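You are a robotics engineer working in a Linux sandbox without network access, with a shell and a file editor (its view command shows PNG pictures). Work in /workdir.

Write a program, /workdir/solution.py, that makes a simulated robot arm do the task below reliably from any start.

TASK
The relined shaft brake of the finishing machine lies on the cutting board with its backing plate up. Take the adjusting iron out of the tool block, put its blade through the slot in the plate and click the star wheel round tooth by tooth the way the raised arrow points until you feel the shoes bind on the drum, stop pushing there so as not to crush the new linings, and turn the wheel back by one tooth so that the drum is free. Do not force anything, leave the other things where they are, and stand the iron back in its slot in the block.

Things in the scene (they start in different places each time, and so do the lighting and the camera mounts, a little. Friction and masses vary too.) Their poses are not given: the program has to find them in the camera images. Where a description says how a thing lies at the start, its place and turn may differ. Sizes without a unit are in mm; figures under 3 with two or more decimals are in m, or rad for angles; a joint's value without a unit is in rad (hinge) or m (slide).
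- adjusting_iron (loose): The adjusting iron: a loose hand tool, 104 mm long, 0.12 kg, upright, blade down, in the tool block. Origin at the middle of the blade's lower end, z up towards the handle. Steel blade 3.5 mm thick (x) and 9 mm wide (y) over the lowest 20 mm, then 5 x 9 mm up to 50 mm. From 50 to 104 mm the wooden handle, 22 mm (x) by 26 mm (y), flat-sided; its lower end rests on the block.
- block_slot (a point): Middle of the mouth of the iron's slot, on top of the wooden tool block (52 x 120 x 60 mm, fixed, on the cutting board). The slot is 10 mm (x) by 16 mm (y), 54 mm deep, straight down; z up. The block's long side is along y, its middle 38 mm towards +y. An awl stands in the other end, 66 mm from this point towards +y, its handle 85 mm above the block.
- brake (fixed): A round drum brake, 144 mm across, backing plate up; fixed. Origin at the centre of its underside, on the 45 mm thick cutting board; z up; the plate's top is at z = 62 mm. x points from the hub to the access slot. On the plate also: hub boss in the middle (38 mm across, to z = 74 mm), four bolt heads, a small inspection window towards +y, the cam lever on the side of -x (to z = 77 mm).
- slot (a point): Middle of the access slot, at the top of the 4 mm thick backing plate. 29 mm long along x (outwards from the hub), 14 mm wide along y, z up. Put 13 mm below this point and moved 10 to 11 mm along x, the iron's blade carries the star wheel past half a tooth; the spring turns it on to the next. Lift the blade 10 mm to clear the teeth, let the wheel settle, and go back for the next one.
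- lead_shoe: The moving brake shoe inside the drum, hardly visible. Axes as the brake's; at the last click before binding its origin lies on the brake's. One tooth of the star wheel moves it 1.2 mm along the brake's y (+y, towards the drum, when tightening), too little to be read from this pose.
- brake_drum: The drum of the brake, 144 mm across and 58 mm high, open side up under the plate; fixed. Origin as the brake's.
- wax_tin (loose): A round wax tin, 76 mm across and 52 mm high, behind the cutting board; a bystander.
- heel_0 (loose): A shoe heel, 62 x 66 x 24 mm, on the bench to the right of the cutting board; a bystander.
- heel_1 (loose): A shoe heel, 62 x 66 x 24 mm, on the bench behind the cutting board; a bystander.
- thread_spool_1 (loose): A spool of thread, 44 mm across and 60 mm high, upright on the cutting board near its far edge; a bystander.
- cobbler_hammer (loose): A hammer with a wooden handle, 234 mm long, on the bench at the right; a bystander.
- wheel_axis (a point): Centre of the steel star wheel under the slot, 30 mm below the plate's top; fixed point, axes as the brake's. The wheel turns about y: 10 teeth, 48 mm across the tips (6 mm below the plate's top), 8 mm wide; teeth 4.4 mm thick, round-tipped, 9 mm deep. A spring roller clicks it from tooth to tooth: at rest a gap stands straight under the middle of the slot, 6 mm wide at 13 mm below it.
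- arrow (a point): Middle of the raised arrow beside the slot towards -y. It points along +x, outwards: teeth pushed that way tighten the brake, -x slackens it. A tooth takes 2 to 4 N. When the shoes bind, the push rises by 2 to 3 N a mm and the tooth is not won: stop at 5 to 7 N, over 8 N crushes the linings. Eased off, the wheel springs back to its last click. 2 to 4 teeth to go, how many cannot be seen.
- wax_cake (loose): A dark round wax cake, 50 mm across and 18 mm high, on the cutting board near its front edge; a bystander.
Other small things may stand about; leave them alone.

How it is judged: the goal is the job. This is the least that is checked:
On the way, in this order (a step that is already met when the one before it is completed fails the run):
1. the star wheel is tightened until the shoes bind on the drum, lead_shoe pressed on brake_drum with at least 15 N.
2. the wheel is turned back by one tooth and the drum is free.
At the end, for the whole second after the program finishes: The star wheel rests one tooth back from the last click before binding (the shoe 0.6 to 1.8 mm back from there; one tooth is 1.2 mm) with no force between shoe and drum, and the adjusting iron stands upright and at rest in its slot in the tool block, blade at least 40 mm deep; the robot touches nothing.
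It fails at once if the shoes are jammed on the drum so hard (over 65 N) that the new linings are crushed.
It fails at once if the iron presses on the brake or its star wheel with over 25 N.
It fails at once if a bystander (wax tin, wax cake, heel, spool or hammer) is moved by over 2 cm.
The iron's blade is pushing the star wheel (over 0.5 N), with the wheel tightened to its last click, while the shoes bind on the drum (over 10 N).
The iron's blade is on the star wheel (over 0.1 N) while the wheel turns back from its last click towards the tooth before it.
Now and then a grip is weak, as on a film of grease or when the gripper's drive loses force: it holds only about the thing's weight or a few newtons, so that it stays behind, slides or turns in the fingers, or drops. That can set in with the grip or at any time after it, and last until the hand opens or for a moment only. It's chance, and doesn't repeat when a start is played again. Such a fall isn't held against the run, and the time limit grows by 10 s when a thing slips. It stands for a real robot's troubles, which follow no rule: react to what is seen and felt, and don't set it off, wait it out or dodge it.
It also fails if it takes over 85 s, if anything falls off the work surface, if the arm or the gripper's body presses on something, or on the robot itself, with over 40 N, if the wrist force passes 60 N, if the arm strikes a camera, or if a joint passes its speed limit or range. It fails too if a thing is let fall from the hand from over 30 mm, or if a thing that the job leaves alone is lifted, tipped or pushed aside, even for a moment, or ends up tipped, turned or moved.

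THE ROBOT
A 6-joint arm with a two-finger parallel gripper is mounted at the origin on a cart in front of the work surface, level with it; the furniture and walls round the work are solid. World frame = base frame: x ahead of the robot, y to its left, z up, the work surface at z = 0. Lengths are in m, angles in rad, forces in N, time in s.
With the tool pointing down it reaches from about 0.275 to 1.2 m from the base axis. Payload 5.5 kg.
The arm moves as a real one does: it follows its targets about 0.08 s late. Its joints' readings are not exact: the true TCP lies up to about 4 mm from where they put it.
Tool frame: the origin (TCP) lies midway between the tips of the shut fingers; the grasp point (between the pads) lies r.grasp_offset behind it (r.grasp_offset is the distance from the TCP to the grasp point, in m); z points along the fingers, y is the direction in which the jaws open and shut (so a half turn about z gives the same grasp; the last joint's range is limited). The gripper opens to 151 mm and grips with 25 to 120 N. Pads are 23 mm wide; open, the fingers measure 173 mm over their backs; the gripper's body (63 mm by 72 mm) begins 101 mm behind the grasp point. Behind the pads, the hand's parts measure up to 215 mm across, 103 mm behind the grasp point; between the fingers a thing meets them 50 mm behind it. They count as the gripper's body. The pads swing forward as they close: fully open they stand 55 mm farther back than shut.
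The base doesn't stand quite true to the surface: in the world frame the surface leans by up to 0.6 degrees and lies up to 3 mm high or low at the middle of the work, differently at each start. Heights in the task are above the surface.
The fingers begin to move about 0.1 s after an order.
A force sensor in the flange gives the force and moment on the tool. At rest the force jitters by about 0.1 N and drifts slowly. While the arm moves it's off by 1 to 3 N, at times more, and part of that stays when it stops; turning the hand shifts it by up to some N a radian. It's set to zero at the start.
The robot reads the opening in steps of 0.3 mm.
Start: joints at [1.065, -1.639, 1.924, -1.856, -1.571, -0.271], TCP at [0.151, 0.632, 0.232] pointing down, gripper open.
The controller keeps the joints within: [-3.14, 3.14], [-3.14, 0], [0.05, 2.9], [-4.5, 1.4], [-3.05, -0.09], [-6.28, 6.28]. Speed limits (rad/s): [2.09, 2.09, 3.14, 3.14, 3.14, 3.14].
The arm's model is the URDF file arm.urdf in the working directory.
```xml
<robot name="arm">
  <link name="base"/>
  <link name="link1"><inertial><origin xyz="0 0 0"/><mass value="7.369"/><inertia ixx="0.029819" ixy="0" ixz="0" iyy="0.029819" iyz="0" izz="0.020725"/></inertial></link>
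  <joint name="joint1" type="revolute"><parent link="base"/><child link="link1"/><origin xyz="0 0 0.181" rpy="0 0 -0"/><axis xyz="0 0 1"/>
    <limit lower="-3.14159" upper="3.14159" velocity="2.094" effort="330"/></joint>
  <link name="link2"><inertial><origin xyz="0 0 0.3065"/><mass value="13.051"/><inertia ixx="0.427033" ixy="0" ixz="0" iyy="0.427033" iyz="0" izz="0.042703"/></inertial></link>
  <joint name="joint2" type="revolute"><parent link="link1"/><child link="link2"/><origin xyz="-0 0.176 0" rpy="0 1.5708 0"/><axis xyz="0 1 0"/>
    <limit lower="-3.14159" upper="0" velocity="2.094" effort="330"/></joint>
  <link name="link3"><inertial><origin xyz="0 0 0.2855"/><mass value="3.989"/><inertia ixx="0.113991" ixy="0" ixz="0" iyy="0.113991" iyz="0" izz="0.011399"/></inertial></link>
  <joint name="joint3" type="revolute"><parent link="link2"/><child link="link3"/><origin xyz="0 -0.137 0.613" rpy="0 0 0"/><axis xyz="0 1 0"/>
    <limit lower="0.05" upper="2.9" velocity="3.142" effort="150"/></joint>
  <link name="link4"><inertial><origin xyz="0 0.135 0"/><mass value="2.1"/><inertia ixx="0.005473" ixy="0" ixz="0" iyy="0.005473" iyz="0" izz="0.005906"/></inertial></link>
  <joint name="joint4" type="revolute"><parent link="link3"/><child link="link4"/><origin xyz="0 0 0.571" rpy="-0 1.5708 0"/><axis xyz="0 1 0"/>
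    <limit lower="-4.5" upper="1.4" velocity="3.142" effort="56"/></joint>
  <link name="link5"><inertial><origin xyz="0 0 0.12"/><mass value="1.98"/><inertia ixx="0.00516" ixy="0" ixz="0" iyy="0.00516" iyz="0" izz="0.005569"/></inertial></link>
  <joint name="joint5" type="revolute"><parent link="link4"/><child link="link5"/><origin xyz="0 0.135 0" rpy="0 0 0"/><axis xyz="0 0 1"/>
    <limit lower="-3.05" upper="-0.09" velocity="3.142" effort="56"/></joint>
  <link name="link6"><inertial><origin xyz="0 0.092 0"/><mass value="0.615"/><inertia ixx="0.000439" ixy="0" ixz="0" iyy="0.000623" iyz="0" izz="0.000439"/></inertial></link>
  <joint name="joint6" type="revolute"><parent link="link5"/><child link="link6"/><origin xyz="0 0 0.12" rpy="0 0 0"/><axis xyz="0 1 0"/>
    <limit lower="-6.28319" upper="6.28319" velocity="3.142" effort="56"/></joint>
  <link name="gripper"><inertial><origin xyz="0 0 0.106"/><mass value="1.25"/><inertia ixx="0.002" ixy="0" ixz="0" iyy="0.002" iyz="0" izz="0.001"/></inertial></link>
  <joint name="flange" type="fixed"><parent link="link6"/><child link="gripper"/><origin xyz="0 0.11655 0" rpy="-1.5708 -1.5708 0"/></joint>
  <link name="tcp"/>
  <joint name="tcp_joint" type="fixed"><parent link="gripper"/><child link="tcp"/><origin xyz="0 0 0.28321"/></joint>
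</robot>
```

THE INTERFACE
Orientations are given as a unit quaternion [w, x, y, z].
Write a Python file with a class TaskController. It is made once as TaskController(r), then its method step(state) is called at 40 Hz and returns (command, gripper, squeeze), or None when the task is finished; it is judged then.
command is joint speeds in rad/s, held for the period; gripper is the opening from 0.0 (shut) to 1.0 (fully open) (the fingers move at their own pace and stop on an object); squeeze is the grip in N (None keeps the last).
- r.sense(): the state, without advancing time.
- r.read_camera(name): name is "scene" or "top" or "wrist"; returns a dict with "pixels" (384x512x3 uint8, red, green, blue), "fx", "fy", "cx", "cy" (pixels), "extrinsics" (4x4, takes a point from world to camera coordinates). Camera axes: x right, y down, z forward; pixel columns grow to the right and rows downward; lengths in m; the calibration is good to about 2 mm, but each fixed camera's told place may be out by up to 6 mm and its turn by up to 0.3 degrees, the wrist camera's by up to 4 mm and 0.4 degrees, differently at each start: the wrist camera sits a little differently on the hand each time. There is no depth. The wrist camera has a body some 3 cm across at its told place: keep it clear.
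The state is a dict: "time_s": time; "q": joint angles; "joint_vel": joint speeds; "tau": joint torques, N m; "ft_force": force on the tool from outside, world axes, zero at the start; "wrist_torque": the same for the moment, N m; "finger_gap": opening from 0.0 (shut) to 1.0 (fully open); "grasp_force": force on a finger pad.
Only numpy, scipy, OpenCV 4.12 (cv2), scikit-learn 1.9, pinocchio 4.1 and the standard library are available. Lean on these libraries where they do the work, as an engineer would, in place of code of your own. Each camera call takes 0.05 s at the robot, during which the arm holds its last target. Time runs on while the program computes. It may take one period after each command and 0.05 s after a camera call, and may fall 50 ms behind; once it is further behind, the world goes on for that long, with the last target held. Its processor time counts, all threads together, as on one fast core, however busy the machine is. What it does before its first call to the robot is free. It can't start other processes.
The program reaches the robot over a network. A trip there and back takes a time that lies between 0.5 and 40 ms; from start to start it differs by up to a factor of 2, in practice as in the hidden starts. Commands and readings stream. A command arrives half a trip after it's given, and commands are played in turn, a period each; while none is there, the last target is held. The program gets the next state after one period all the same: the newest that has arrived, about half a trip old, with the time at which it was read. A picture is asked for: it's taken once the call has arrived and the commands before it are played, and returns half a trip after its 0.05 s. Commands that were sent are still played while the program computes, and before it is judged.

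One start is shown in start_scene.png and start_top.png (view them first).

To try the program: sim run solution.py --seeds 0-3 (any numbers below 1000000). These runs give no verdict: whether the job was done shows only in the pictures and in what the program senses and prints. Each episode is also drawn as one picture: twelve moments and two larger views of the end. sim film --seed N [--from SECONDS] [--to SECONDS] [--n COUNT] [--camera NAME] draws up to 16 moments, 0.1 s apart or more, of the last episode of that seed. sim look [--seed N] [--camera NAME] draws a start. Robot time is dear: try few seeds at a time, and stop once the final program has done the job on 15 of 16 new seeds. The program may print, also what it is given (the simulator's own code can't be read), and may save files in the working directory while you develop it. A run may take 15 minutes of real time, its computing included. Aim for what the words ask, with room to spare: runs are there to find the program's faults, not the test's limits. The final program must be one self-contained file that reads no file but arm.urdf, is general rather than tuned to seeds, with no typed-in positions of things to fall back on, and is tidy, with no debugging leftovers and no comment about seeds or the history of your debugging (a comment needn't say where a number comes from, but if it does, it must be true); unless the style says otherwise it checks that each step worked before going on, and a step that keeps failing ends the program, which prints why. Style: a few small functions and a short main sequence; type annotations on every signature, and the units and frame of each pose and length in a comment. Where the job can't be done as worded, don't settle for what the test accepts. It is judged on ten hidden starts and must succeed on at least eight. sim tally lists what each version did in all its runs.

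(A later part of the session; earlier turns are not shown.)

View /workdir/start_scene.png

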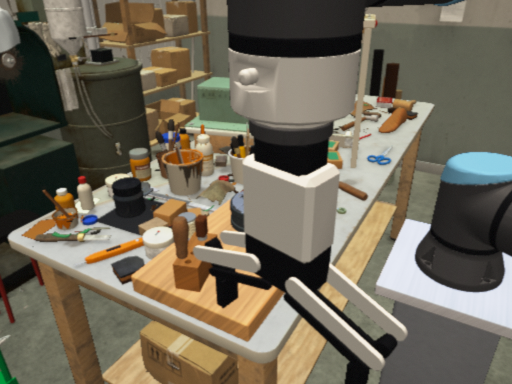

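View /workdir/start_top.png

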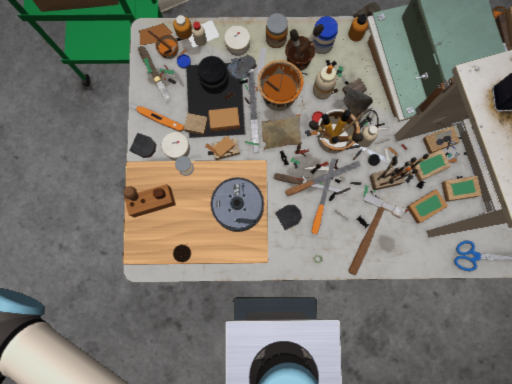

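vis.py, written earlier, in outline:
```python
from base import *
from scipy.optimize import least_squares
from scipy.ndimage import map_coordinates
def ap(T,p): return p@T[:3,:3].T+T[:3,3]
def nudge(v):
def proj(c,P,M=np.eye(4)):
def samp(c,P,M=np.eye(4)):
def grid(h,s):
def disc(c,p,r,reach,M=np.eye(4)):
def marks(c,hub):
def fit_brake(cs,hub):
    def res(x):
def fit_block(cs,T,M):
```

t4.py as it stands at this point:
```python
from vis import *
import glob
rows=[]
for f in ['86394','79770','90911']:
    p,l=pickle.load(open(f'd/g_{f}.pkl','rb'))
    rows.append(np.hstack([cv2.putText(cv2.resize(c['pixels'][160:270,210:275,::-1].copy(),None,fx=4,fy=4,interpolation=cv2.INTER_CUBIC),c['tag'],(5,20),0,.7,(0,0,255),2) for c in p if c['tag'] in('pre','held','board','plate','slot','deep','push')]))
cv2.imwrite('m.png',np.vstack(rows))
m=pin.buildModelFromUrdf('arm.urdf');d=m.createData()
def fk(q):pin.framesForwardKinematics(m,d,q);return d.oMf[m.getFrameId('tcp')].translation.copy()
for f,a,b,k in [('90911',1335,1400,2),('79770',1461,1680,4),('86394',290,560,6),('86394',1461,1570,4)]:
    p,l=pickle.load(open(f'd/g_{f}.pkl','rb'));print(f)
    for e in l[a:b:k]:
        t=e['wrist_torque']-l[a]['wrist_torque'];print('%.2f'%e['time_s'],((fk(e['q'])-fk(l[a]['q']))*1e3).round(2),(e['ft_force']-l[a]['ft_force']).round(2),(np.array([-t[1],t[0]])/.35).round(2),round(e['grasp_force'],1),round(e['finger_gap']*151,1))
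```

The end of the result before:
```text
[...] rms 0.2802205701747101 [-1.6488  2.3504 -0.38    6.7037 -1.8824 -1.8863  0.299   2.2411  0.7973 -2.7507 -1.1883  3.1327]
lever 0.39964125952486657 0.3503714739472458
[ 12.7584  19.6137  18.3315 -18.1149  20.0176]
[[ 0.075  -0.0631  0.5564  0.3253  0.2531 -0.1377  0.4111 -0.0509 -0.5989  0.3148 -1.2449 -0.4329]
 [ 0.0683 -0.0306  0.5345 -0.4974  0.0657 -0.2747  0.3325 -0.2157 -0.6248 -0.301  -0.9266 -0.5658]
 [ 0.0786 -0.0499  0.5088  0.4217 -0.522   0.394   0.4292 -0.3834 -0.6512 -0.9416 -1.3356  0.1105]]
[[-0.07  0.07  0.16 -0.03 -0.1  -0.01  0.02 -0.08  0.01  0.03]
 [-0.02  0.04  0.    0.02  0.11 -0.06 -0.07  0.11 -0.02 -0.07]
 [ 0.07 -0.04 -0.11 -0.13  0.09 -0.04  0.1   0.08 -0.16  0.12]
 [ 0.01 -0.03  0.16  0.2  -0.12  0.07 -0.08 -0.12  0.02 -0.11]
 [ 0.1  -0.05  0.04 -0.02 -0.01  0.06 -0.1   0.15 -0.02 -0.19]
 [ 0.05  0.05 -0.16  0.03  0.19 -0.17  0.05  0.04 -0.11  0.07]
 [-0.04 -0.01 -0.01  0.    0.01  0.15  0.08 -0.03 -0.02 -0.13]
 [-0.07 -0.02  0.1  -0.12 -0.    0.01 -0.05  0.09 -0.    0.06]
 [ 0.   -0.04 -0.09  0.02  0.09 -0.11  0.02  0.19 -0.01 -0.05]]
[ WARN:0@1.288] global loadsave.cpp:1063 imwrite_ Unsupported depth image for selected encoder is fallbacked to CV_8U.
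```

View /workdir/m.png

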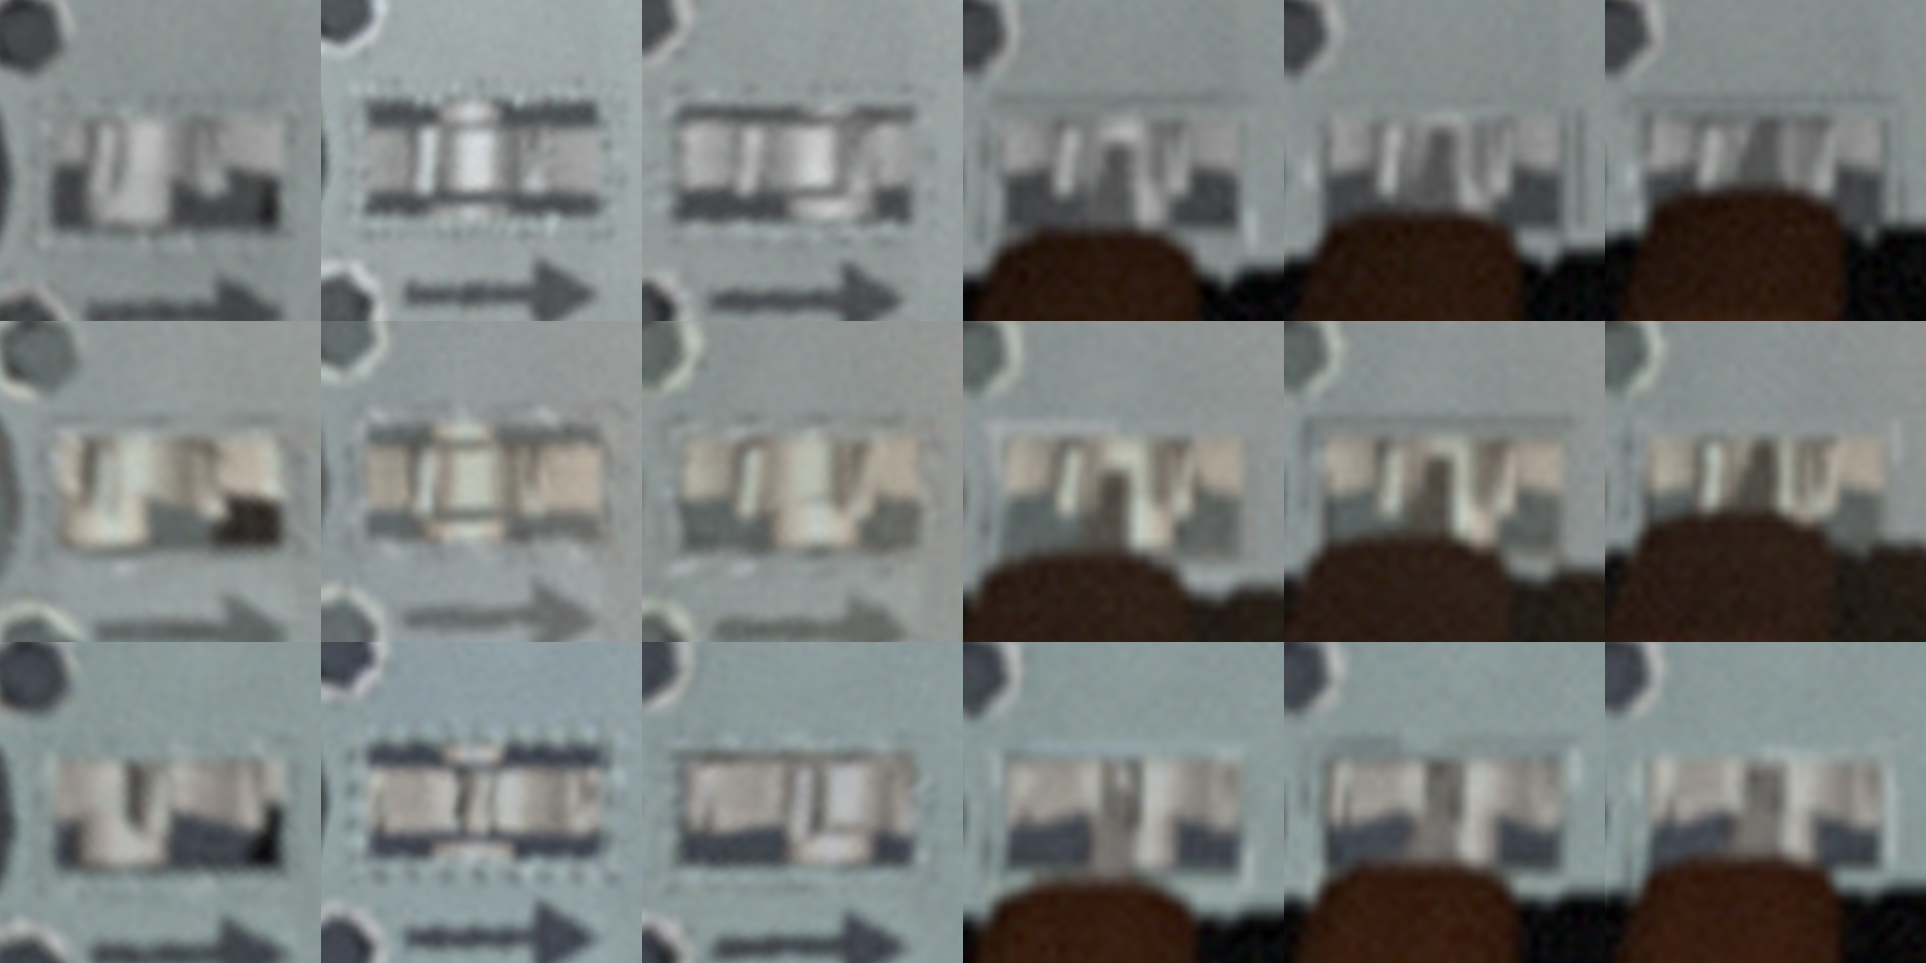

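```bash
cd /workdir; sed -i 's/^MARKS=.*/MARKS=np.array([[0,0,12.8,9.5],[19.6,18.3,4,4.2],[-18.1,20,4,4.2],[-18.1,-20,4,4.2],[19.6,-18.3,4,4.2]])\/1e3/' vis.py; cat > t6.py <<'E'
from vis import *
from scipy.ndimage import gaussian_filter1d as gf
im=[]
for f in ['86394','79770','90911']:
    p,l=pickle.load(open(f'd/g_{f}.pkl','rb'));hub,blk=coarse(p[0]);B,M=fit_brake(p[1:4],hub);blk=fit_block(p[4:6],blk,M)
    for c in p:
        if c['tag']=='sc':
            u,v=proj(c,c['tcp'][:3,3]).astype(int);im.append(cv2.resize(c['pixels'][v-40:v+60,u-50:u+50,::-1],None,fx=6,fy=6,interpolation=cv2.INTER_CUBIC))
        if c['tag'] not in('pre','held','lift','board','plate','slot','deep','push'):continue
        H=c['tcp']@DOWN;ys=np.arange(-.05,.05,.0001)
        P=np.array([[[x,y,.02] for x in np.linspace(-.003,.003,5)] for y in ys]);g=samp(c,ap(H,P),M).mean(1)
        d=np.linalg.norm(gf(g,4,0,order=1),axis=1)
        a=250+d[250:370].argmax();b=650+d[650:770].argmax()
        print(c['tag'],round(ys[a]*1e3,2),round(ys[b]*1e3,2),g[a-25].round(),g[a+25].round(),g[450].round(),g[b-25].round(),g[b+25].round())
    print(np.linalg.inv(M@c['extrinsics']@H)[:3,3])
p,l=pickle.load(open('d/sv_79770.pkl','rb'));im.append(cv2.resize(p[9]['pixels'][190:240,217:267,::-1],None,fx=12,fy=12,interpolation=cv2.INTER_CUBIC))
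cv2.imwrite('m.png',np.hstack(im[1:]))
E
python3 t6.py
```

View /workdir/m.png

```text
0.9805082 0.98584616
[0.9729 0.939  0.9456 0.9197 0.9084] 24.0
[0.9732 0.9594 0.9546 0.9675 0.9677] 24.0
[0.9738 0.9438 0.8978 0.9106 0.913 ] 24.0
rms 0.1088327394230654 [ -0.7958   4.4732   4.5601   1.9793   0.2017 -10.4101  -0.2541   2.127   -0.5281  -0.8343  -0.7294  -1.7172]
block inl 0.7894736842105263 0.11623188868713602 [0.4782 0.3244 0.1093] [ 0.0015  0.0083 14.6232]
pre -18.5 20.0 [202. 152.  96.] [69. 39. 21.] [80. 45. 23.] [40. 23. 13.] [168. 102.  50.]
held -18.2 20.1 [201. 149.  95.] [69. 39. 22.] [78. 44. 23.] [40. 24. 16.] [166. 100.  48.]
lift -16.8 20.7 [222. 168. 107.] [71. 40. 22.] [78. 43. 23.] [40. 24. 15.] [144.  98.  64.]
board -16.8 20.8 [209. 156.  99.] [70. 39. 22.] [77. 43. 23.] [40. 23. 15.] [158. 125.  90.]
plate -16.9 20.8 [128. 135. 136.] [67. 36. 17.] [77. 43. 23.] [39. 22. 12.] [115. 120. 120.]
slot -17.1 20.7 [200. 148.  95.] [67. 37. 20.] [77. 43. 22.] [38. 22. 12.] [80. 82. 82.]
deep -16.8 20.9 [ 98. 103. 103.] [69. 39. 21.] [76. 42. 23.] [38. 22. 11.] [114. 114. 113.]
push -17.2 20.7 [197. 149.  98.] [67. 37. 20.] [76. 43. 23.] [39. 23. 14.] [122. 123. 123.]
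[0.1196 0.2448 0.2621]
0.977054 0.97984594
[0.972  0.8815 0.8995 0.8894 0.8389] -4.0
[0.9784 0.9401 0.9386 0.9451 0.9456] -4.0
[0.976  0.8901 0.8815 0.864  0.8992] -5.0
rms 0.1139248383844512 [ 0.6714  4.8378  2.3481 -0.0862 -0.2643 -8.1648 -3.0936  1.0326 -0.3019 -2.2406 -2.5995 -1.4076]
block inl 0.9078947368421053 0.11123253038543801 [0.4492 0.2732 0.105 ] [ -0.0622  -0.005  -16.5604]
pre -18.0 20.2 [239. 201. 112.] [77. 42. 22.] [83. 48. 25.] [50. 30. 15.] [192. 116.  52.]
held -17.9 20.3 [237. 198. 110.] [73. 41. 21.] [80. 46. 23.] [47. 29. 15.] [189. 115.  51.]
lift -18.7 20.2 [127. 135. 133.] [75. 41. 21.] [83. 49. 26.] [49. 31. 17.] [151.  98.  54.]
board -18.0 26.4 [75. 78. 76.] [79. 44. 23.] [85. 49. 26.] [78. 71. 63.] [235. 197. 110.]
plate -17.9 20.2 [142. 152. 150.] [84. 48. 26.] [90. 53. 29.] [45. 31. 24.] [123. 127. 125.]
slot -18.1 20.0 [247. 215. 123.] [82. 46. 25.] [89. 52. 29.] [44. 31. 22.] [90. 94. 92.]
deep -17.9 20.2 [110. 119. 118.] [83. 47. 26.] [88. 52. 29.] [42. 30. 22.] [121. 120. 111.]
push -18.0 20.1 [235. 203. 120.] [82. 46. 24.] [88. 51. 28.] [45. 32. 22.] [133. 132. 123.]
[0.0256 0.2134 0.2611]
0.9916111 0.99877906
[0.9553 0.9393 0.9543 0.9357 0.9306] 13.000000000000002
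[0.9642 0.9648 0.9598 0.9733 0.9793] 13.000000000000002
[0.957  0.9388 0.8964 0.9327 0.9452] 12.0
rms 0.09755474147953382 [-1.6163  2.2729  0.568   0.3482 -1.3279 -1.4583  0.2726  2.0994  0.5059 -2.4439 -0.7053  3.3788]
block inl 0.8552631578947368 0.12480392275707837 [0.4404 0.311  0.1053] [0.0497 0.0128 5.0582]
pre -18.6 19.8 [223. 177. 107.] [68. 37. 18.] [79. 44. 24.] [48. 25. 13.] [161. 100.  47.]
held -18.5 20.0 [222. 176. 107.] [65. 35. 18.] [77. 43. 23.] [47. 26. 14.] [160. 100.  45.]
lift -18.5 19.9 [233. 191. 117.] [74. 39. 20.] [86. 46. 26.] [52. 27. 16.] [155. 114.  76.]
board -18.8 20.0 [134. 149. 148.] [72. 38. 20.] [84. 46. 25.] [49. 26. 14.] [189. 160. 113.]
plate -18.6 19.9 [133. 148. 148.] [68. 36. 18.] [81. 44. 24.] [48. 25. 14.] [123. 130. 127.]
slot -18.6 19.8 [211. 166.  98.] [71. 38. 22.] [83. 46. 24.] [50. 28. 15.] [83. 84. 88.]
deep -18.9 19.8 [183. 145.  91.] [70. 37. 20.] [85. 47. 27.] [52. 29. 18.] [86. 88. 90.]
push -18.5 20.0 [225. 181. 108.] [73. 39. 22.] [84. 45. 25.] [50. 25. 13.] [146. 144. 141.]
[-0.0277  0.2646  0.2563]
```

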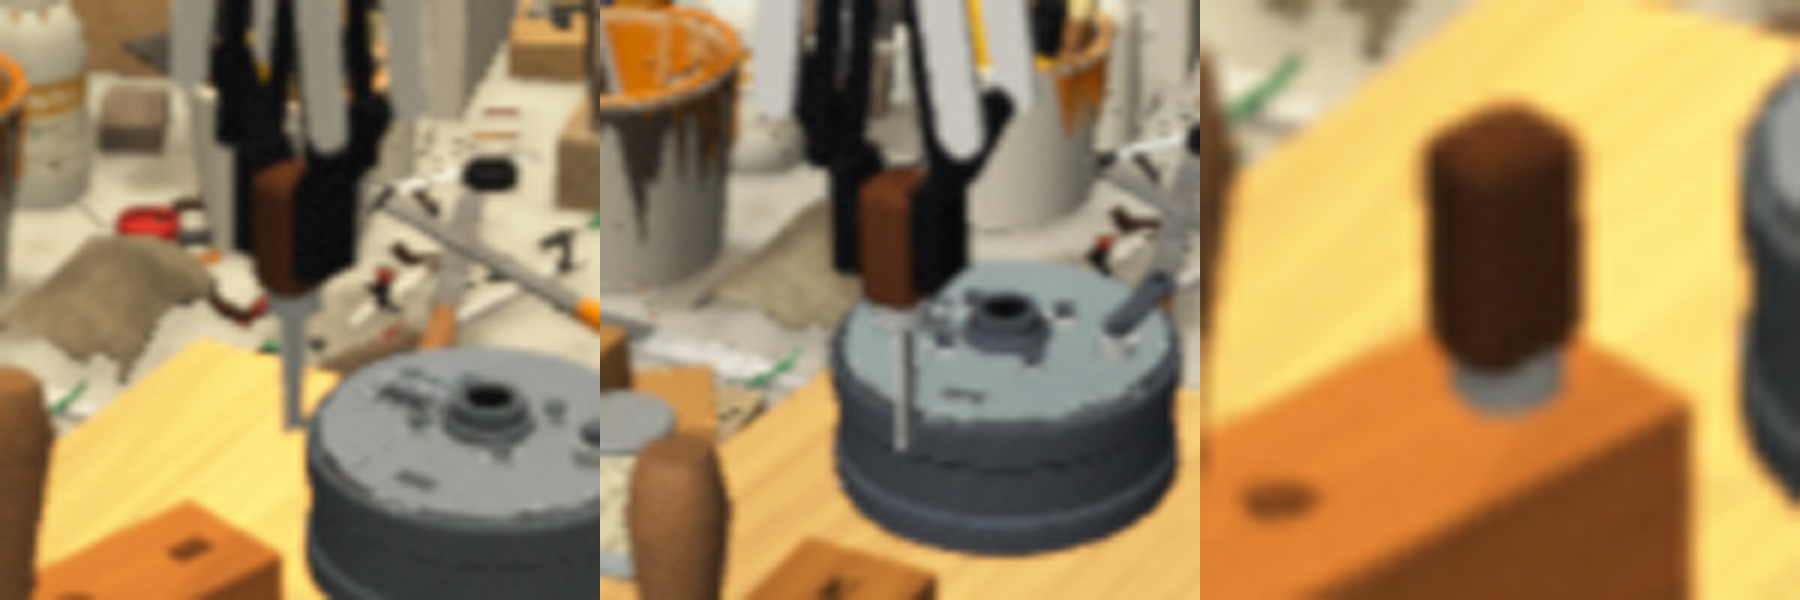

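```bash
cd /workdir; cat > solution.py <<'E'
"""Adjust a drum brake: click the star wheel until the shoes bind, then back one tooth.

Units are m, rad, s and N. A Pose is a 4x4 matrix, in the world frame unless noted.
Frames, all with z up when the thing is upright:
  hand   at the TCP; x along the jaws' travel, y towards the wrist camera
  iron   at the middle of the blade's lower end; x across the blade's thickness
  block  at the mouth of the iron's slot; y towards the awl
  plate  on top of the backing plate at the hub; x towards the access slot
  slot   in the middle of the access slot; axes as the plate's
"""
from collections import deque
from typing import Any, Generator, Optional

import cv2
import numpy as np
import pinocchio as pin
from numpy.typing import ArrayLike
from scipy.ndimage import gaussian_filter1d, label
from scipy.optimize import least_squares

Array = np.ndarray
Pose = np.ndarray
Picture = dict[str, Any]
Motion = Generator[Array, None, Any]  # yields joint speeds, rad/s, once a period

PERIOD = 0.025  # s
TRIES = 4
UP = np.array([0.0, 0.0, 1.0])

# Robot.
HAND_IN_TOOL = np.array([[0, 1, 0, 0], [1, 0, 0, 0], [0, 0, -1, 0], [0, 0, 0, 1.0]])
MOMENT_ORIGIN = np.array([0, 0, 0.400])  # m, hand frame: wrist moments are about this point
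FULL_GAP, CLEAR_GAP, LOOSE_GAP, EMPTY_GAP = 0.151, 0.050, 0.030, 0.012  # m between the pads
SQUEEZE = 60.0  # N

# Things.
TOP_Z = 0.106  # m, world: about the height of both the block's top and the plate
SLOT_X = 0.038  # m, plate frame
SEATED_Z = -0.050  # m, block frame: the iron's tip when it stands in the block
GRASP_Z = 0.062  # m, iron frame: where the fingertips go
PAD_Z = 0.018  # m, hand frame: middle of the pads
# Dark discs on the plate (hub bore, four bolt heads): x, y, z and radius; m, plate frame.
DISCS = np.array([[0, 0, 12.8, 9.5], [19.6, 18.3, 4, 4.2], [19.6, -18.3, 4, 4.2],
                  [-18.1, 20, 4, 4.2], [-18.1, -20, 4, 4.2]]) / 1000
# Dark spots that tell the plate's turn (arrow twice, window, lever); m, plate frame.
SPOTS = np.array([[32, -17, 1], [47, -17, 1], [0, 50, 0], [-50, -25, 15]]) / 1000
# Corners of the wooden handle's side profile; m, iron frame.
HANDLE = np.array([[0, -12.5, 100], [0, 12.5, 100], [0, -13, 64.5], [0, 13, 64.5]]) / 1000

# Places of the blade's tip; m, slot frame.
CARRY_Z, HOVER_Z, WORK_Z, ROOT_Z = 0.020, -0.003, -0.013, -0.015
GAUGE_Y = 0.017  # bare plate beside the slot
STROKE_X = 0.011  # carries a tooth over its dead centre
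SIDE_GAP_X = -0.0055  # the gap behind a tooth that stands on its dead centre

TOUCH_FORCE, TOOTH_FORCE, BIND_FORCE, BUMP_FORCE = 2.0, 1.0, 5.8, 14.0  # N


class Failure(Exception):
    """The job cannot go on."""


class Slipped(Exception):
    """The iron has moved in the fingers or the grip has gone weak."""


class Dropped(Exception):
    """The iron is no longer between the fingers."""


# ---------------------------------------------------------------- geometry

def pose(x: float = 0, y: float = 0, z: float = 0,
         rx: float = 0, ry: float = 0, rz: float = 0) -> Pose:
    """Pose from a shift (m) and a rotation vector (rad)."""
    return pin.SE3(pin.exp3(np.array([rx, ry, rz], float)), np.array([x, y, z], float)).homogeneous


def place(frame: Pose, points: ArrayLike) -> Array:
    """Points (m) given in `frame`, expressed in that frame's parent."""
    return np.asarray(points) @ frame[:3, :3].T + frame[:3, 3]


def relative(frame: Pose, other: Pose) -> Pose:
    """`other` expressed in `frame`."""
    return np.linalg.inv(frame) @ other


def grid(half: float, step: float) -> Array:
    """Level square of points (m) round the origin; columns run along x, rows along y."""
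    ticks = np.arange(-round(half / step), round(half / step) + 1) * step
    x, y = np.meshgrid(ticks, ticks)
    return np.dstack([x, y, np.zeros_like(x)])


# ---------------------------------------------------------------- vision

def project(picture: Picture, points: Array) -> Array:
    """Pixels at which world points (m) appear."""
    seen = place(picture["extrinsics"], points)
    return (seen[..., :2] / seen[..., 2:] * [picture["fx"], picture["fy"]]
            + [picture["cx"], picture["cy"]])


def colours(picture: Picture, points: Array) -> Array:
    """RGB values seen at a two-dimensional array of world points (m)."""
    return cv2.remap(picture["pixels"].astype(np.float32),
                     project(picture, points).astype(np.float32), None, cv2.INTER_CUBIC).clip(0)


def corrected(picture: Picture, mount: Pose) -> Picture:
    """The picture with its camera put right; `mount` is the told camera in the true one's frame."""
    return {**picture, "extrinsics": mount @ picture["extrinsics"]}


def best_cover(mask: Array, shape: Array) -> tuple[float, tuple[int, int]]:
    """The largest share of `shape` that the mask fills, and the row and column where it does."""
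    _, share, _, at = cv2.minMaxLoc(cv2.filter2D(mask.astype(np.float32), -1, shape / shape.sum()))
    return share, at[::-1]


def find_on_board(top: Picture) -> tuple[Array, Pose]:
    """Rough hub position (m, world) and block pose from the overhead picture."""
    points = grid(0.55, 0.002) + [0.7, 0, TOP_Z]  # the arm's reach in front of it
    rgb = colours(top, points)
    wood = rgb[..., 2] < 0.7 * rgb[..., 0] - 5
    solid = cv2.morphologyEx(wood.astype(np.uint8), cv2.MORPH_OPEN, np.ones((9, 9)))
    outlines, _ = cv2.findContours(solid, cv2.RETR_EXTERNAL, cv2.CHAIN_APPROX_SIMPLE)
    if not outlines:
        raise Failure("the cutting board is not in view")
    hull = cv2.convexHull(max(outlines, key=cv2.contourArea))
    board = cv2.fillConvexPoly(np.zeros_like(solid), hull, 1)
    dark_wood = wood & (rgb[..., 1] < 0.7 * np.median(rgb[wood & (board > 0), 1]))
    dark_wood &= cv2.dilate(board, np.ones((9, 9))) > 0

    patch = grid(0.08, 0.002)
    hub_share, hub_at = best_cover((board > 0) & ~wood, np.linalg.norm(patch, axis=2) < 0.072)
    block_share, block_at, yaw = max(
        (*best_cover(dark_wood, (abs(place(pose(rz=-yaw), patch)) < [0.026, 0.06, 1]).all(2)), yaw)
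        for yaw in np.radians(np.arange(-90, 90, 4)))
    if min(hub_share, block_share) < 0.7:
        raise Failure("the brake and the tool block are not both in view")
    # The iron's handle is darker than anything at the block's other end.
    ends = [pose(*points[block_at], rz=turn) @ pose(y=-0.038) for turn in (yaw, yaw + np.pi)]
    handle = grid(0.006, 0.002) + 0.045 * UP
    return points[hub_at], min(ends, key=lambda end: colours(top, place(end, handle)).mean())


def find_disc(picture: Picture, centre: Array, radius: float, reach: float) -> Array:
    """Centre (m, world) of a level dark disc of that radius (m) within `reach` (m) of `centre`."""
    step = reach / 16
    template = np.clip((np.linalg.norm(grid(radius + 0.002, step), axis=2) - radius) / 0.0006, -1, 1)
    grey = colours(picture, centre + grid(radius + 0.002 + reach, step)).mean(2)
    scores = cv2.matchTemplate(np.log(grey + 20), template.astype(np.float32), cv2.TM_CCOEFF_NORMED)
    return centre + np.append(np.array(cv2.minMaxLoc(scores)[3]) - len(scores) // 2, 0) * step


def find_discs(picture: Picture, hub: Array) -> tuple[Pose, Array]:
    """Rough plate pose and the pixels of its discs, given the rough hub position (m, world)."""
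    hub = find_disc(picture, hub + DISCS[0, :3], DISCS[0, 3], 0.024) - DISCS[0, :3]
    turns = [pose(*hub, rz=yaw) for yaw in np.radians(np.arange(360))]
    dark = np.vstack([DISCS[1:, :3], SPOTS])
    grey = colours(picture, np.array([place(turn, dark) for turn in turns])).mean((1, 2))
    plate = turns[gaussian_filter1d(grey, 2, mode="wrap").argmin()]
    centres = [find_disc(picture, place(plate, disc[:3]), disc[3], 0.003) for disc in DISCS]
    return plate, project(picture, np.array(centres))


def fit_brake(pictures: list[Picture], hub: Array) -> Optional[tuple[Pose, Pose]]:
    """Slot pose and wrist camera mount (see `corrected`) from views with the hand turned."""
    plates, pixels = zip(*(find_discs(picture, hub) for picture in pictures))
    spread = np.array([20, 20, 5, 6, 6, 100, 2.5, 2.5, 2.5, 4, 4, 4]) / 1000  # m and rad

    def misses(x: Array) -> Array:
        discs = place(plates[0] @ pose(*x[:6]), DISCS[:, :3])
        return np.ravel([project(corrected(picture, pose(*x[6:])), discs) - seen
                         for picture, seen in zip(pictures, pixels)])

    x = least_squares(lambda x: np.r_[misses(x) / 0.2, x / spread], np.zeros(12),
                      x_scale=spread, loss="soft_l1", f_scale=2).x
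    if np.mean(abs(misses(x)) < 0.6) < 0.85:
        return None
    return plates[0] @ pose(*x[:6]) @ pose(x=SLOT_X), pose(*x[6:])


def fit_block(pictures: list[Picture], block: Pose) -> Optional[Pose]:
    """Refine the block's pose by fitting the outline of its top to the wrist pictures."""
    outline = np.array(  # points (m) and outward normals, block frame
        [[side * 0.026, y, 0, side, 0, 0] for side in (-1, 1) for y in np.linspace(-0.017, 0.093, 23)]
        + [[x, 0.038 + side * 0.06, 0, 0, side, 0] for side in (-1, 1)
           for x in np.linspace(-0.022, 0.022, 15)])
    points, normals = outline[:, :3], outline[:, 3:]
    spread = np.array([20, 20, 5, 3, 3, 100]) / 1000  # m and rad

    def edges(picture: Picture, reach: float) -> tuple[Array, Array]:
        across = np.arange(-reach - 0.001, reach + 0.001, 0.0001)
        lines = place(block, points[:, None] + normals[:, None] * across[:, None])
        green, pixels = colours(picture, lines)[..., 1], project(picture, lines)
        steepest = (green[:, 20:] - green[:, :-20]).argmax(1) + 10
        outward = pixels[:, -1] - pixels[:, 0]
        return (pixels[np.arange(len(points)), steepest],
                outward / np.linalg.norm(outward, axis=1, keepdims=True))

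    def misses(x: Array) -> Array:
        return np.ravel([((project(picture, place(block @ pose(*x), points)) - edge) * outward).sum(1)
                         for picture, (edge, outward) in zip(pictures, found)])

    for reach in (0.016, 0.005, 0.002):  # m
        found = [edges(picture, reach) for picture in pictures]
        block = block @ pose(*least_squares(lambda x: np.r_[misses(x), x / spread], np.zeros(6),
                                            x_scale=spread, loss="cauchy", f_scale=200 * reach).x)
    return block if np.mean(abs(misses(np.zeros(6))) < 0.6) > 0.55 else None


def handle_rows(picture: Picture, hand: Pose) -> Optional[Array]:
    """First and last pixel row of the dark brown handle between the fingers."""
    strip = place(hand, [[[x, y, PAD_Z] for x in np.linspace(-0.004, 0.004, 7)]
                         for y in np.arange(0.06, -0.05, -0.0001)])
    rgb = colours(picture, strip).mean(1)
    runs, count = label((rgb[:, 0] > 1.2 * rgb[:, 1] + 2) & (rgb[:, 1] < 72))
    if count == 0:
        return None
    run = np.flatnonzero(runs == np.bincount(runs)[1:].argmax() + 1)
    if len(run) < 200 or run[0] < 15:
        return None
    change = np.linalg.norm(gaussian_filter1d(rgb, 5, axis=0, order=1), axis=1)
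    ends = [end - 15 + change[end - 15:end + 15].argmax() for end in (run[0], run[-1])]
    return project(picture, strip[ends, 3])[:, 1]


def fit_held(picture: Picture, hand: Pose, held: Pose, spread: ArrayLike) -> Optional[Pose]:
    """The iron's pose in the hand frame, refitted to the picture.

    `spread` is how far it may have moved from `held`: along y (m), along z (m), about x (rad).
    """
    seen = handle_rows(picture, hand)
    if seen is None:
        return None

    def moved(x: Array) -> Pose:
        y, z, tilt = x * spread
        return pose(z=PAD_Z, rx=tilt) @ pose(y=y, z=z - PAD_Z) @ held

    def misses(x: Array) -> Array:
        rows = project(picture, place(hand @ moved(x), HANDLE))[:, 1]
        return np.r_[(np.array([rows.min(), rows.max()]) - seen) / 0.3, x]

    return moved(least_squares(misses, np.zeros(3)).x)


# ---------------------------------------------------------------- the arm

class Arm:
    """Cartesian motion, force sensing and the wrist camera."""

    def __init__(self, robot: Any) -> None:
        self.model = pin.buildModelFromUrdf("arm.urdf")
        self.data = self.model.createData()
        self.tcp = self.model.getFrameId("tcp")
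        self.robot = robot
        self.state = robot.sense()
        self.q = np.array(self.state["q"])  # rad, the joints' target
        self.gap = FULL_GAP  # m, the fingers' target
        self.mount = pose()  # see `corrected`
        self.held = pose(z=-GRASP_Z)  # the iron in the hand frame
        self.holding = False
        self.weakened = False  # the grip force has sagged since the fingers closed
        self.wrenches = deque([np.zeros(6)], maxlen=4)  # N and N m, world axes
        self.zero = np.zeros(6)

    def update(self, state: dict[str, Any]) -> None:
        self.state = state
        self.wrenches.append(np.r_[state["ft_force"], state["wrist_torque"]])
        self.weakened |= self.holding and state["grasp_force"] < SQUEEZE / 2

    def hand_at(self, q: ArrayLike) -> Pose:
        pin.framesForwardKinematics(self.model, self.data, np.asarray(q))
        return self.data.oMf[self.tcp].homogeneous @ HAND_IN_TOOL

    def hand(self) -> Pose:
        """The hand's measured pose."""
        return self.hand_at(self.state["q"])

    def tip(self, frame: Pose) -> Array:
        """Position (m) of the held iron's tip in `frame`."""
        return relative(frame, self.hand() @ self.held)[:3, 3]

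    def load(self) -> Array:
        """Force (N, world) on the tip; its sideways part comes from the less noisy moment."""
        lever = self.hand()[:3, :3] @ (self.held[:3, 3] - MOMENT_ORIGIN)
        force = (self.wrenches[-1] + self.wrenches[-2])[:3] / 2 - self.zero[:3]
        moment = self.wrenches[-1][3:] - self.zero[3:]
        return (np.cross(moment, lever) + lever * (force @ lever)) / (lever @ lever)

    def look(self) -> Picture:
        return corrected(self.robot.read_camera("wrist"), self.mount)

    def servo(self, goal: Pose) -> Motion:
        """One period that brings the hand's target to a nearby pose."""
        if self.holding and self.state["finger_gap"] * FULL_GAP < EMPTY_GAP:
            self.holding = False
            raise Dropped
        q = self.q.copy()
        for _ in range(3):
            now = self.hand_at(q)
            error = np.r_[goal[:3, 3] - now[:3, 3], pin.log3(goal[:3, :3] @ now[:3, :3].T)]
            q += np.linalg.solve(pin.computeFrameJacobian(
                self.model, self.data, q, self.tcp, pin.LOCAL_WORLD_ALIGNED), error)
        speeds = (q - self.q) / PERIOD
        if ((abs(speeds) > 0.95 * self.model.velocityLimit).any()
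                or (q < self.model.lowerPositionLimit).any() or (q > self.model.upperPositionLimit).any()):
            raise Failure("the motion would pass a joint's limits")
        self.q = q
        yield speeds

    def wait(self, seconds: float) -> Motion:
        for _ in range(round(seconds / PERIOD)):
            yield from self.servo(self.hand_at(self.q))

    def settle(self) -> Motion:
        """Let the arm come to rest and zero the force readings."""
        yield from self.wait(0.3)
        self.zero = np.mean(self.wrenches, axis=0)

    def move(self, goal: Pose, speed: float = 0.3) -> Motion:
        """Move the hand smoothly and straight to `goal` at a mean `speed` (m/s)."""
        start, force = self.hand_at(self.q), self.wrenches[-1][:3]
        shift, turn = goal[:3, 3] - start[:3, 3], pin.log3(start[:3, :3].T @ goal[:3, :3])
        distance, angle = np.linalg.norm(shift), np.linalg.norm(turn)
        seconds = max(distance / speed, 2 * np.sqrt(distance), angle, 0.8 * np.sqrt(angle), 0.1)
        for t in np.linspace(0, 1, int(seconds / PERIOD) + 2)[1:]:
            share = t ** 3 * (10 - 15 * t + 6 * t * t)
            yield from self.servo(pose(*share * shift) @ start @ pose(0, 0, 0, *share * turn))
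            if np.linalg.norm(self.wrenches[-1][:3] - force) > BUMP_FORCE:
                raise Failure("the hand met something on its way")

    def move_tip(self, goal: Pose, speed: float = 0.05) -> Motion:
        """Move the held iron to the pose `goal` at a mean `speed` (m/s)."""
        yield from self.move(goal @ np.linalg.inv(self.held), speed)

    def lower(self, frame: Pose, z: float, speed: float) -> Motion:
        """Lower the tip to height `z` (m) in `frame`; stop and return True if it touches."""
        start = self.hand_at(self.q)
        drop = max(relative(frame, start @ self.held)[2, 3] - z, 0)
        steps = np.linspace(0, drop, int(drop / speed / PERIOD) + 2)[1:]
        for step in np.r_[steps, [drop] * 4]:
            yield from self.servo(pose(*-step * frame[:3, 2]) @ start)
            if self.load()[2] > TOUCH_FORCE:
                yield from self.servo(self.hand())
                return True
        return False

    def grip(self) -> Motion:
        self.gap = 0.0
        yield from self.wait(0.55)
        self.holding, self.weakened = True, False

    def release(self, gap: float) -> Motion:
        """Open the fingers to `gap` (m)."""
        self.gap, self.holding = gap, False
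        for _ in range(round(2 / PERIOD)):
            if abs(self.state["finger_gap"] * FULL_GAP - gap) < 0.002:
                return
            yield from self.wait(PERIOD)
        raise Failure("the fingers do not open")


# ---------------------------------------------------------------- finding things

def views(arm: Arm, hands: list[Pose]) -> Motion:
    """Return a wrist picture from each of the hand poses."""
    pictures = []
    for hand in hands:
        yield from arm.move(hand)
        yield from arm.settle()
        pictures.append(arm.look())
    return pictures


def locate_slot(arm: Arm, hub: Array) -> Motion:
    """Return the slot's pose and calibrate the wrist camera; `hub` is rough (m, world)."""
    for attempt in range(TRIES):
        above = pose(*hub + 0.06 * UP, rz=-0.15 * attempt)
        pictures = yield from views(arm, [above @ pose(rz=0.7), above @ pose(y=-0.08), above @ pose(rz=-0.7)])
        if (fit := fit_brake(pictures, hub)) is not None:
            slot, arm.mount = fit
            yield from arm.move(pose(z=0.04) @ arm.hand_at(arm.q))
            return slot
    raise Failure("the brake's plate cannot be made out")


def locate_block(arm: Arm, rough: Pose) -> Motion:
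    """Return the block's pose, seen from where none of its sides shows."""
    arm.gap = CLEAR_GAP
    for attempt in range(TRIES):
        above = rough @ pose(z=0.09 + 0.015 * attempt)
        pictures = yield from views(arm, [above @ pose(y=-0.06), above @ pose(y=-0.005)])
        if (block := fit_block(pictures, rough)) is not None:
            return block
    raise Failure("the tool block cannot be made out")


# ---------------------------------------------------------------- handling the iron

def measure_held(arm: Arm, spread: ArrayLike) -> Pose:
    """The iron in the hand frame, from a new picture; see `fit_held` for `spread`."""
    for _ in range(TRIES):
        if (held := fit_held(arm.look(), arm.hand(), arm.held, spread)) is not None:
            return held
    raise Failure("the iron's handle is not to be seen between the fingers")


def has_slipped(arm: Arm) -> Motion:
    """Come to rest and return whether the grip has given way; if so, note the iron's new pose."""
    yield from arm.settle()
    held = measure_held(arm, [0.0007, 0.01, 0.1])
    _, aside, along = abs(held[:3, 3] - arm.held[:3, 3])
    if arm.weakened or aside > 0.002 or along > 0.002:
        arm.held = held
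        return True
    return False


def check_grip(arm: Arm) -> Motion:
    if (yield from has_slipped(arm)):
        raise Slipped


def take_iron(arm: Arm, block: Pose) -> Motion:
    """Grip the handle across its thin side and draw the iron out of the block."""
    seated = block @ pose(z=SEATED_Z)
    for _ in range(TRIES):
        yield from arm.release(CLEAR_GAP)
        yield from arm.move(seated @ pose(z=GRASP_Z), 0.1)
        yield from arm.wait(0.1)
        yield from arm.grip()
        arm.held = pose(z=relative(arm.hand(), seated)[2, 3])
        arm.held = measure_held(arm, [0.003, 0.0005, 0.01])
        yield from arm.move(block @ pose(z=CARRY_Z + GRASP_Z), 0.08)
        if not (yield from has_slipped(arm)):
            return
        print("the iron slipped on leaving the block: standing it back to take it afresh")
        yield from seat_iron(arm, block)
    raise Failure("the iron keeps slipping as it is drawn from the block")


def seat_iron(arm: Arm, block: Pose) -> Motion:
    """From over the block's slot, lower the iron until its handle rests, and let go."""
    for y in (0, 0.003, -0.003, 0.006, -0.006):  # m, block frame
        yield from arm.move_tip(block @ pose(y=y, z=min(arm.tip(block)[2], 0.006)))
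        yield from arm.settle()
        if not (yield from arm.lower(block, -0.004, 0.012)):
            if not (yield from arm.lower(block, SEATED_Z + 0.006, 0.035)):
                yield from arm.lower(block, SEATED_Z - 0.006, 0.008)
        if arm.tip(block)[2] < SEATED_Z + 0.015:
            yield from arm.release(CLEAR_GAP)
            return
        yield from arm.move(pose(z=0.008) @ arm.hand(), 0.05)
        yield from has_slipped(arm)
    raise Failure("the blade does not go into the block's slot")


def renew_grip(arm: Arm, slot: Pose) -> Motion:
    """Stand the tip on the plate or in the wheel's gap, open and shut the fingers, and lift."""
    _, y, z = arm.tip(slot)
    y, floor = (0.0, ROOT_Z) if abs(y) < GAUGE_Y / 2 else (GAUGE_Y, 0.0)
    yield from arm.move_tip(slot @ pose(y=y, z=min(z, 0.005)))
    yield from arm.lower(slot, floor - 0.004, 0.008)
    yield from arm.release(LOOSE_GAP)
    yield from arm.grip()
    arm.held = measure_held(arm, [0.001, 0.003, 0.1])
    yield from arm.move(pose(z=0.008 - floor) @ arm.hand(), 0.05)


# ---------------------------------------------------------------- working the wheel

def gauge_depth(arm: Arm, slot: Pose) -> Motion:
    """Touch the plate to learn how far the tip stands out, then put it into the slot's mouth."""
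    yield from arm.move_tip(slot @ pose(y=GAUGE_Y, z=0.004))
    yield from check_grip(arm)
    touched = yield from arm.lower(slot, -0.007, 0.005)
    height = arm.tip(slot)[2]
    yield from arm.move(pose(z=0.003) @ arm.hand(), 0.05)
    yield from check_grip(arm)
    if not touched:
        raise Failure("the plate is not where it was seen")
    arm.held = arm.held @ pose(z=-height)
    arm.held = measure_held(arm, [0.002, 0.0001, 0.01])
    yield from arm.move_tip(slot @ pose(z=0.003))
    yield from check_grip(arm)
    if (yield from arm.lower(slot, HOVER_Z, 0.008)):
        yield from check_grip(arm)
        raise Failure("the blade does not go into the plate's slot")


def lift_clear(arm: Arm, slot: Pose, x: float) -> Motion:
    """Lift the tip over the teeth and bring it to `x` (m, slot frame)."""
    yield from arm.move_tip(slot @ pose(x=arm.tip(slot)[0], z=HOVER_Z), 0.025)
    if not arm.weakened:
        yield from arm.move_tip(slot @ pose(x=x, z=HOVER_Z), 0.025)
    yield from check_grip(arm)


def push(arm: Arm, slot: Pose, start: float, end: float) -> Motion:
    """Push a tooth from `start` to `end` (m along the slot's x), the slower the harder it goes.

    Stops early at the binding force. Returns the greatest push and the last one (N).
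    """
    sign, x, peak = np.sign(end - start), start, 0.0
    while True:
        force = -sign * arm.load() @ slot[:3, 0]
        peak = max(peak, force)
        if force > BIND_FORCE or sign * (end - x) <= 0 or arm.weakened:
            return peak, force
        x += sign * np.clip(0.0015 * (BIND_FORCE + 0.3 - force), 0.0005, 0.007) * PERIOD
        yield from arm.servo(slot @ pose(x=x, z=WORK_Z) @ np.linalg.inv(arm.held))


def enter_gap(arm: Arm, slot: Pose) -> Motion:
    """Lower the tip into the gap under the slot; a tooth balanced there is first nudged on."""
    for _ in range(TRIES):
        if not (yield from arm.lower(slot, WORK_Z, 0.008)):
            return
        yield from lift_clear(arm, slot, SIDE_GAP_X)
        if not (yield from arm.lower(slot, WORK_Z, 0.008)):
            print("a tooth stood under the slot: nudging it on to its click")
            yield from push(arm, slot, SIDE_GAP_X, 0.0)
            return
        yield from lift_clear(arm, slot, 0.0)
    raise Failure("the blade finds no gap in the star wheel")


def tighten(arm: Arm, slot: Pose) -> Motion:
    """Click the wheel on until the shoes bind, then ease off with the tip still in the gap."""
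    for _ in range(7):
        yield from enter_gap(arm, slot)
        peak, _ = yield from push(arm, slot, 0.0, STROKE_X)
        if peak > BIND_FORCE or arm.weakened:
            yield from arm.move_tip(slot @ pose(z=WORK_Z), 0.012)
            yield from check_grip(arm)
            print(f"the shoes bind: stopped at {peak:.1f} N")
            return
        yield from arm.wait(0.15)
        yield from lift_clear(arm, slot, 0.0)
        if peak < TOOTH_FORCE:
            raise Failure("the blade meets no tooth")
        print(f"one tooth on: {peak:.1f} N")
    raise Failure("the shoes do not bind")


def back_off(arm: Arm, slot: Pose) -> Motion:
    """Turn the wheel back one tooth; return whether it was felt to click and come to rest."""
    peak, last = yield from push(arm, slot, 0.0, -STROKE_X)
    yield from arm.wait(0.15)
    yield from lift_clear(arm, slot, 0.0)
    blocked = yield from arm.lower(slot, WORK_Z + 0.003, 0.008)
    print(f"one tooth back: {peak:.1f} N")
    return TOOTH_FORCE < peak < BIND_FORCE and last < peak / 2 and not blocked


def adjust_brake(arm: Arm, slot: Pose) -> Motion:
    """Carry the iron to the brake, set the wheel, and lift the iron out again."""
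    yield from arm.move_tip(slot @ pose(y=GAUGE_Y, z=CARRY_Z), 0.2)
    adjusted = False
    for _ in range(TRIES):
        try:
            if not adjusted:
                yield from gauge_depth(arm, slot)
                yield from tighten(arm, slot)
                adjusted = yield from back_off(arm, slot)
            yield from arm.move_tip(slot @ pose(z=CARRY_Z))
            yield from check_grip(arm)
            if adjusted:
                return
        except Slipped:
            print("the iron slipped at the brake: renewing the grip")
            yield from renew_grip(arm, slot)
    raise Failure("the wheel could not be set: the iron keeps slipping or the wheel does not click back")


def return_iron(arm: Arm, block: Pose) -> Motion:
    """Stand the iron in the block, see that it stays there, and draw the hand away."""
    yield from arm.move_tip(block @ pose(z=CARRY_Z), 0.2)
    yield from has_slipped(arm)
    yield from seat_iron(arm, block)
    yield from arm.settle()
    arm.held = relative(arm.hand(), block @ pose(z=SEATED_Z))
    standing = relative(block, arm.hand() @ measure_held(arm, [0.002, 0.01, 0.05]))
    yield from arm.move(pose(z=0.09) @ arm.hand(), 0.12)
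    if standing[2, 3] > SEATED_Z + 0.01:
        raise Failure("the iron does not stand deep in its slot")


def job(arm: Arm) -> Motion:
    hub, block = find_on_board(arm.robot.read_camera("top"))
    slot = yield from locate_slot(arm, hub)
    block = yield from locate_block(arm, block)
    yield from take_iron(arm, block)
    yield from adjust_brake(arm, slot)
    yield from return_iron(arm, block)
    print("done: the brake is set and the iron stands in the block")


class TaskController:
    def __init__(self, r: Any) -> None:
        self.arm = Arm(r)
        self.job = job(self.arm)

    def step(self, state: dict[str, Any]) -> Optional[tuple[Array, float, float]]:
        self.arm.update(state)
        try:
            return next(self.job), self.arm.gap / FULL_GAP, SQUEEZE
        except StopIteration:
            return None
        except (Failure, Dropped) as reason:
            print(f"stopped: {reason!r}")
            return None
E
cat > dbg_tail.py <<'E'

import pickle, os, time, builtins
np.set_printoptions(precision=2,suppress=True,linewidth=150)
_P=[];_L=[];_A=[];_X={}
def print(*a):
    builtins.print('%.1f'%_A[0].state['time_s'],*a)
_mh=measure_held
def measure_held(arm,spread):
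    h=_mh(arm,spread);d=(h-arm.held)[1:3,3]*1e3
    _X.setdefault('d',[]).append(d)
    if abs(d).max()>1.2 or spread[2]<.02:print('   held',h[1:3,3]*1e3,'tilt %.1f'%np.degrees(np.arcsin(h[2,1])),'d',d)
    return h
class _R:
    def __init__(s,r):s.r=r;s.grasp_offset=r.grasp_offset
    def sense(s):return s.r.sense()
    def read_camera(s,n):
        c=s.r.read_camera(n);a=_A[0];_P.append(dict(c,tag=n,t=a.state['time_s'],hand=a.hand(),held=a.held,mount=a.mount));return c
_ls,_lb=locate_slot,locate_block
def locate_slot(*a):
    _X['slot']=yield from _ls(*a);return _X['slot']
def locate_block(*a):
    _X['block']=yield from _lb(*a);return _X['block']
_TC=TaskController
def inject(s,st,o):return o
class TaskController(_TC):
    def __init__(s,r):
        _P.clear();_L.clear();_A.clear();_X.clear();super().__init__(_R(r));_A.append(s.arm);s.w=False
    def step(s,st):
        a=s.arm
        w=a.holding and st['grasp_force']<40
        if w!=s.w:print('   WEAK' if w else '   weak over',st['grasp_force'])
        s.w=w
        o=super().step(st)
        _L.append(dict(st,hand=a.hand(),held=a.held,load=a.load(),gap=a.gap))
        if o is None:
            for n in('wrist','scene','top'):a.robot.read_camera(n)
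            n='d/r_%d.pkl'%(abs(_P[0]['extrinsics'][0][3])*1e6);print(n);pickle.dump((_P,_L,_X),open(n,'wb'))
            return o
        return inject(s,st,o)
E
cat solution.py dbg_tail.py > dbg.py; sim run dbg.py --seeds 0-3
```

```text
seed 0: ran (48.23 s, 0.54 s of it while the program computed)
  peaks (forces smoothed over 0.04 s; joint_speed as a share of its limit): {'wrist_N': 7.84, 'joint_speed': 0.72}
  printed:
    8.9    held [ -0.08 -62.41] tilt -0.1 d [-0.08 -0.05]
    13.4    held [ -0.12 -60.92] tilt -0.6 d [-0.04 -0.01]
    14.2    held [ -1.93 -60.54] tilt -1.9 d [-1.81  0.39]
    19.4 one tooth on: 2.9 N
    23.9 one tooth on: 3.0 N
    28.3 one tooth on: 2.9 N
    32.7 one tooth on: 2.9 N
    35.5 the shoes bind: stopped at 5.8 N
    39.6 one tooth back: 2.9 N
    40.5    held [ -1.73 -60.79] tilt -1.7 d [-1.61  0.13]
    41.8    held [ -1.73 -60.79] tilt -1.7 d [-1.61  0.13]
    46.8 done: the brake is set and the iron stands in the block
    46.8 d/r_86394.pkl
seed 1: ran (46.07 s, 0.57 s of it while the program computed)
  peaks (forces smoothed over 0.04 s; joint_speed as a share of its limit): {'wrist_N': 7.03, 'joint_speed': 0.73}
  printed:
    8.6    held [  0.5  -62.42] tilt -0.2 d [ 0.5  -0.06]
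    9.8    held [ -1.13 -62.37] tilt -1.3 d [-1.62  0.05]
    13.0    held [  0.61 -60.17] tilt -0.7 d [ 0.11 -0.02]
    13.8    held [ -2.11 -59.35] tilt -2.6 d [-2.72  0.82]
    13.8 the iron slipped at the brake: renewing the grip
    17.1    held [ -0.75 -64.82] tilt -2.8 d [ 1.36 -5.47]
    20.5    held [  0.08 -60.48] tilt -3.5 d [ 0.62 -0.02]
    26.6 one tooth on: 2.8 N
    31.0 one tooth on: 2.8 N
    33.7    held [ -1.54 -60.11] tilt -4.6 d [-1.62  0.37]
    33.7 the shoes bind: stopped at 5.9 N
    37.8 one tooth back: 2.9 N
    39.8    held [ -1.16 -60.3 ] tilt -4.4 d [-1.25  0.17]
    43.8    held [ -1.36 -62.56] tilt -4.2 d [-1.35  0.21]
    44.6 done: the brake is set and the iron stands in the block
    44.6 d/r_79770.pkl
seed 2: ran (45.71 s, 0.54 s of it while the program computed)
  peaks (forces smoothed over 0.04 s; joint_speed as a share of its limit): {'wrist_N': 7.78, 'joint_speed': 0.69}
  printed:
    8.9    held [ -0.07 -62.35] tilt -0.0 d [-0.07 -0.  ]
    13.3    held [  0.25 -60.87] tilt -0.2 d [ 0.32 -0.  ]
    14.1    held [ -1.62 -60.48] tilt -1.5 d [-1.87  0.39]
    17.6 a tooth stood under the slot: nudging it on to its click
    21.4 one tooth on: 2.9 N
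    25.8 one tooth on: 2.8 N
    30.2 one tooth on: 2.9 N
    33.0 the shoes bind: stopped at 5.9 N
    37.1 one tooth back: 2.9 N
    44.2 done: the brake is set and the iron stands in the block
    44.2 d/r_90911.pkl
seed 3: ran (17.87 s, 0.53 s of it while the program computed)
  peaks (forces smoothed over 0.04 s; joint_speed as a share of its limit): {'wrist_N': 1.59, 'joint_speed': 0.69}
  printed:
    16.4 stopped: Failure("the brake's plate cannot be made out")
    16.4 d/r_81740.pkl
seed 0 drawn, picture: /workdir/pics/film_12_0.png
seed 1 drawn, picture: /workdir/pics/film_12_1.png
seed 2 drawn, picture: /workdir/pics/film_12_2.png
seed 3 drawn, picture: /workdir/pics/film_12_3.png
4 run
```

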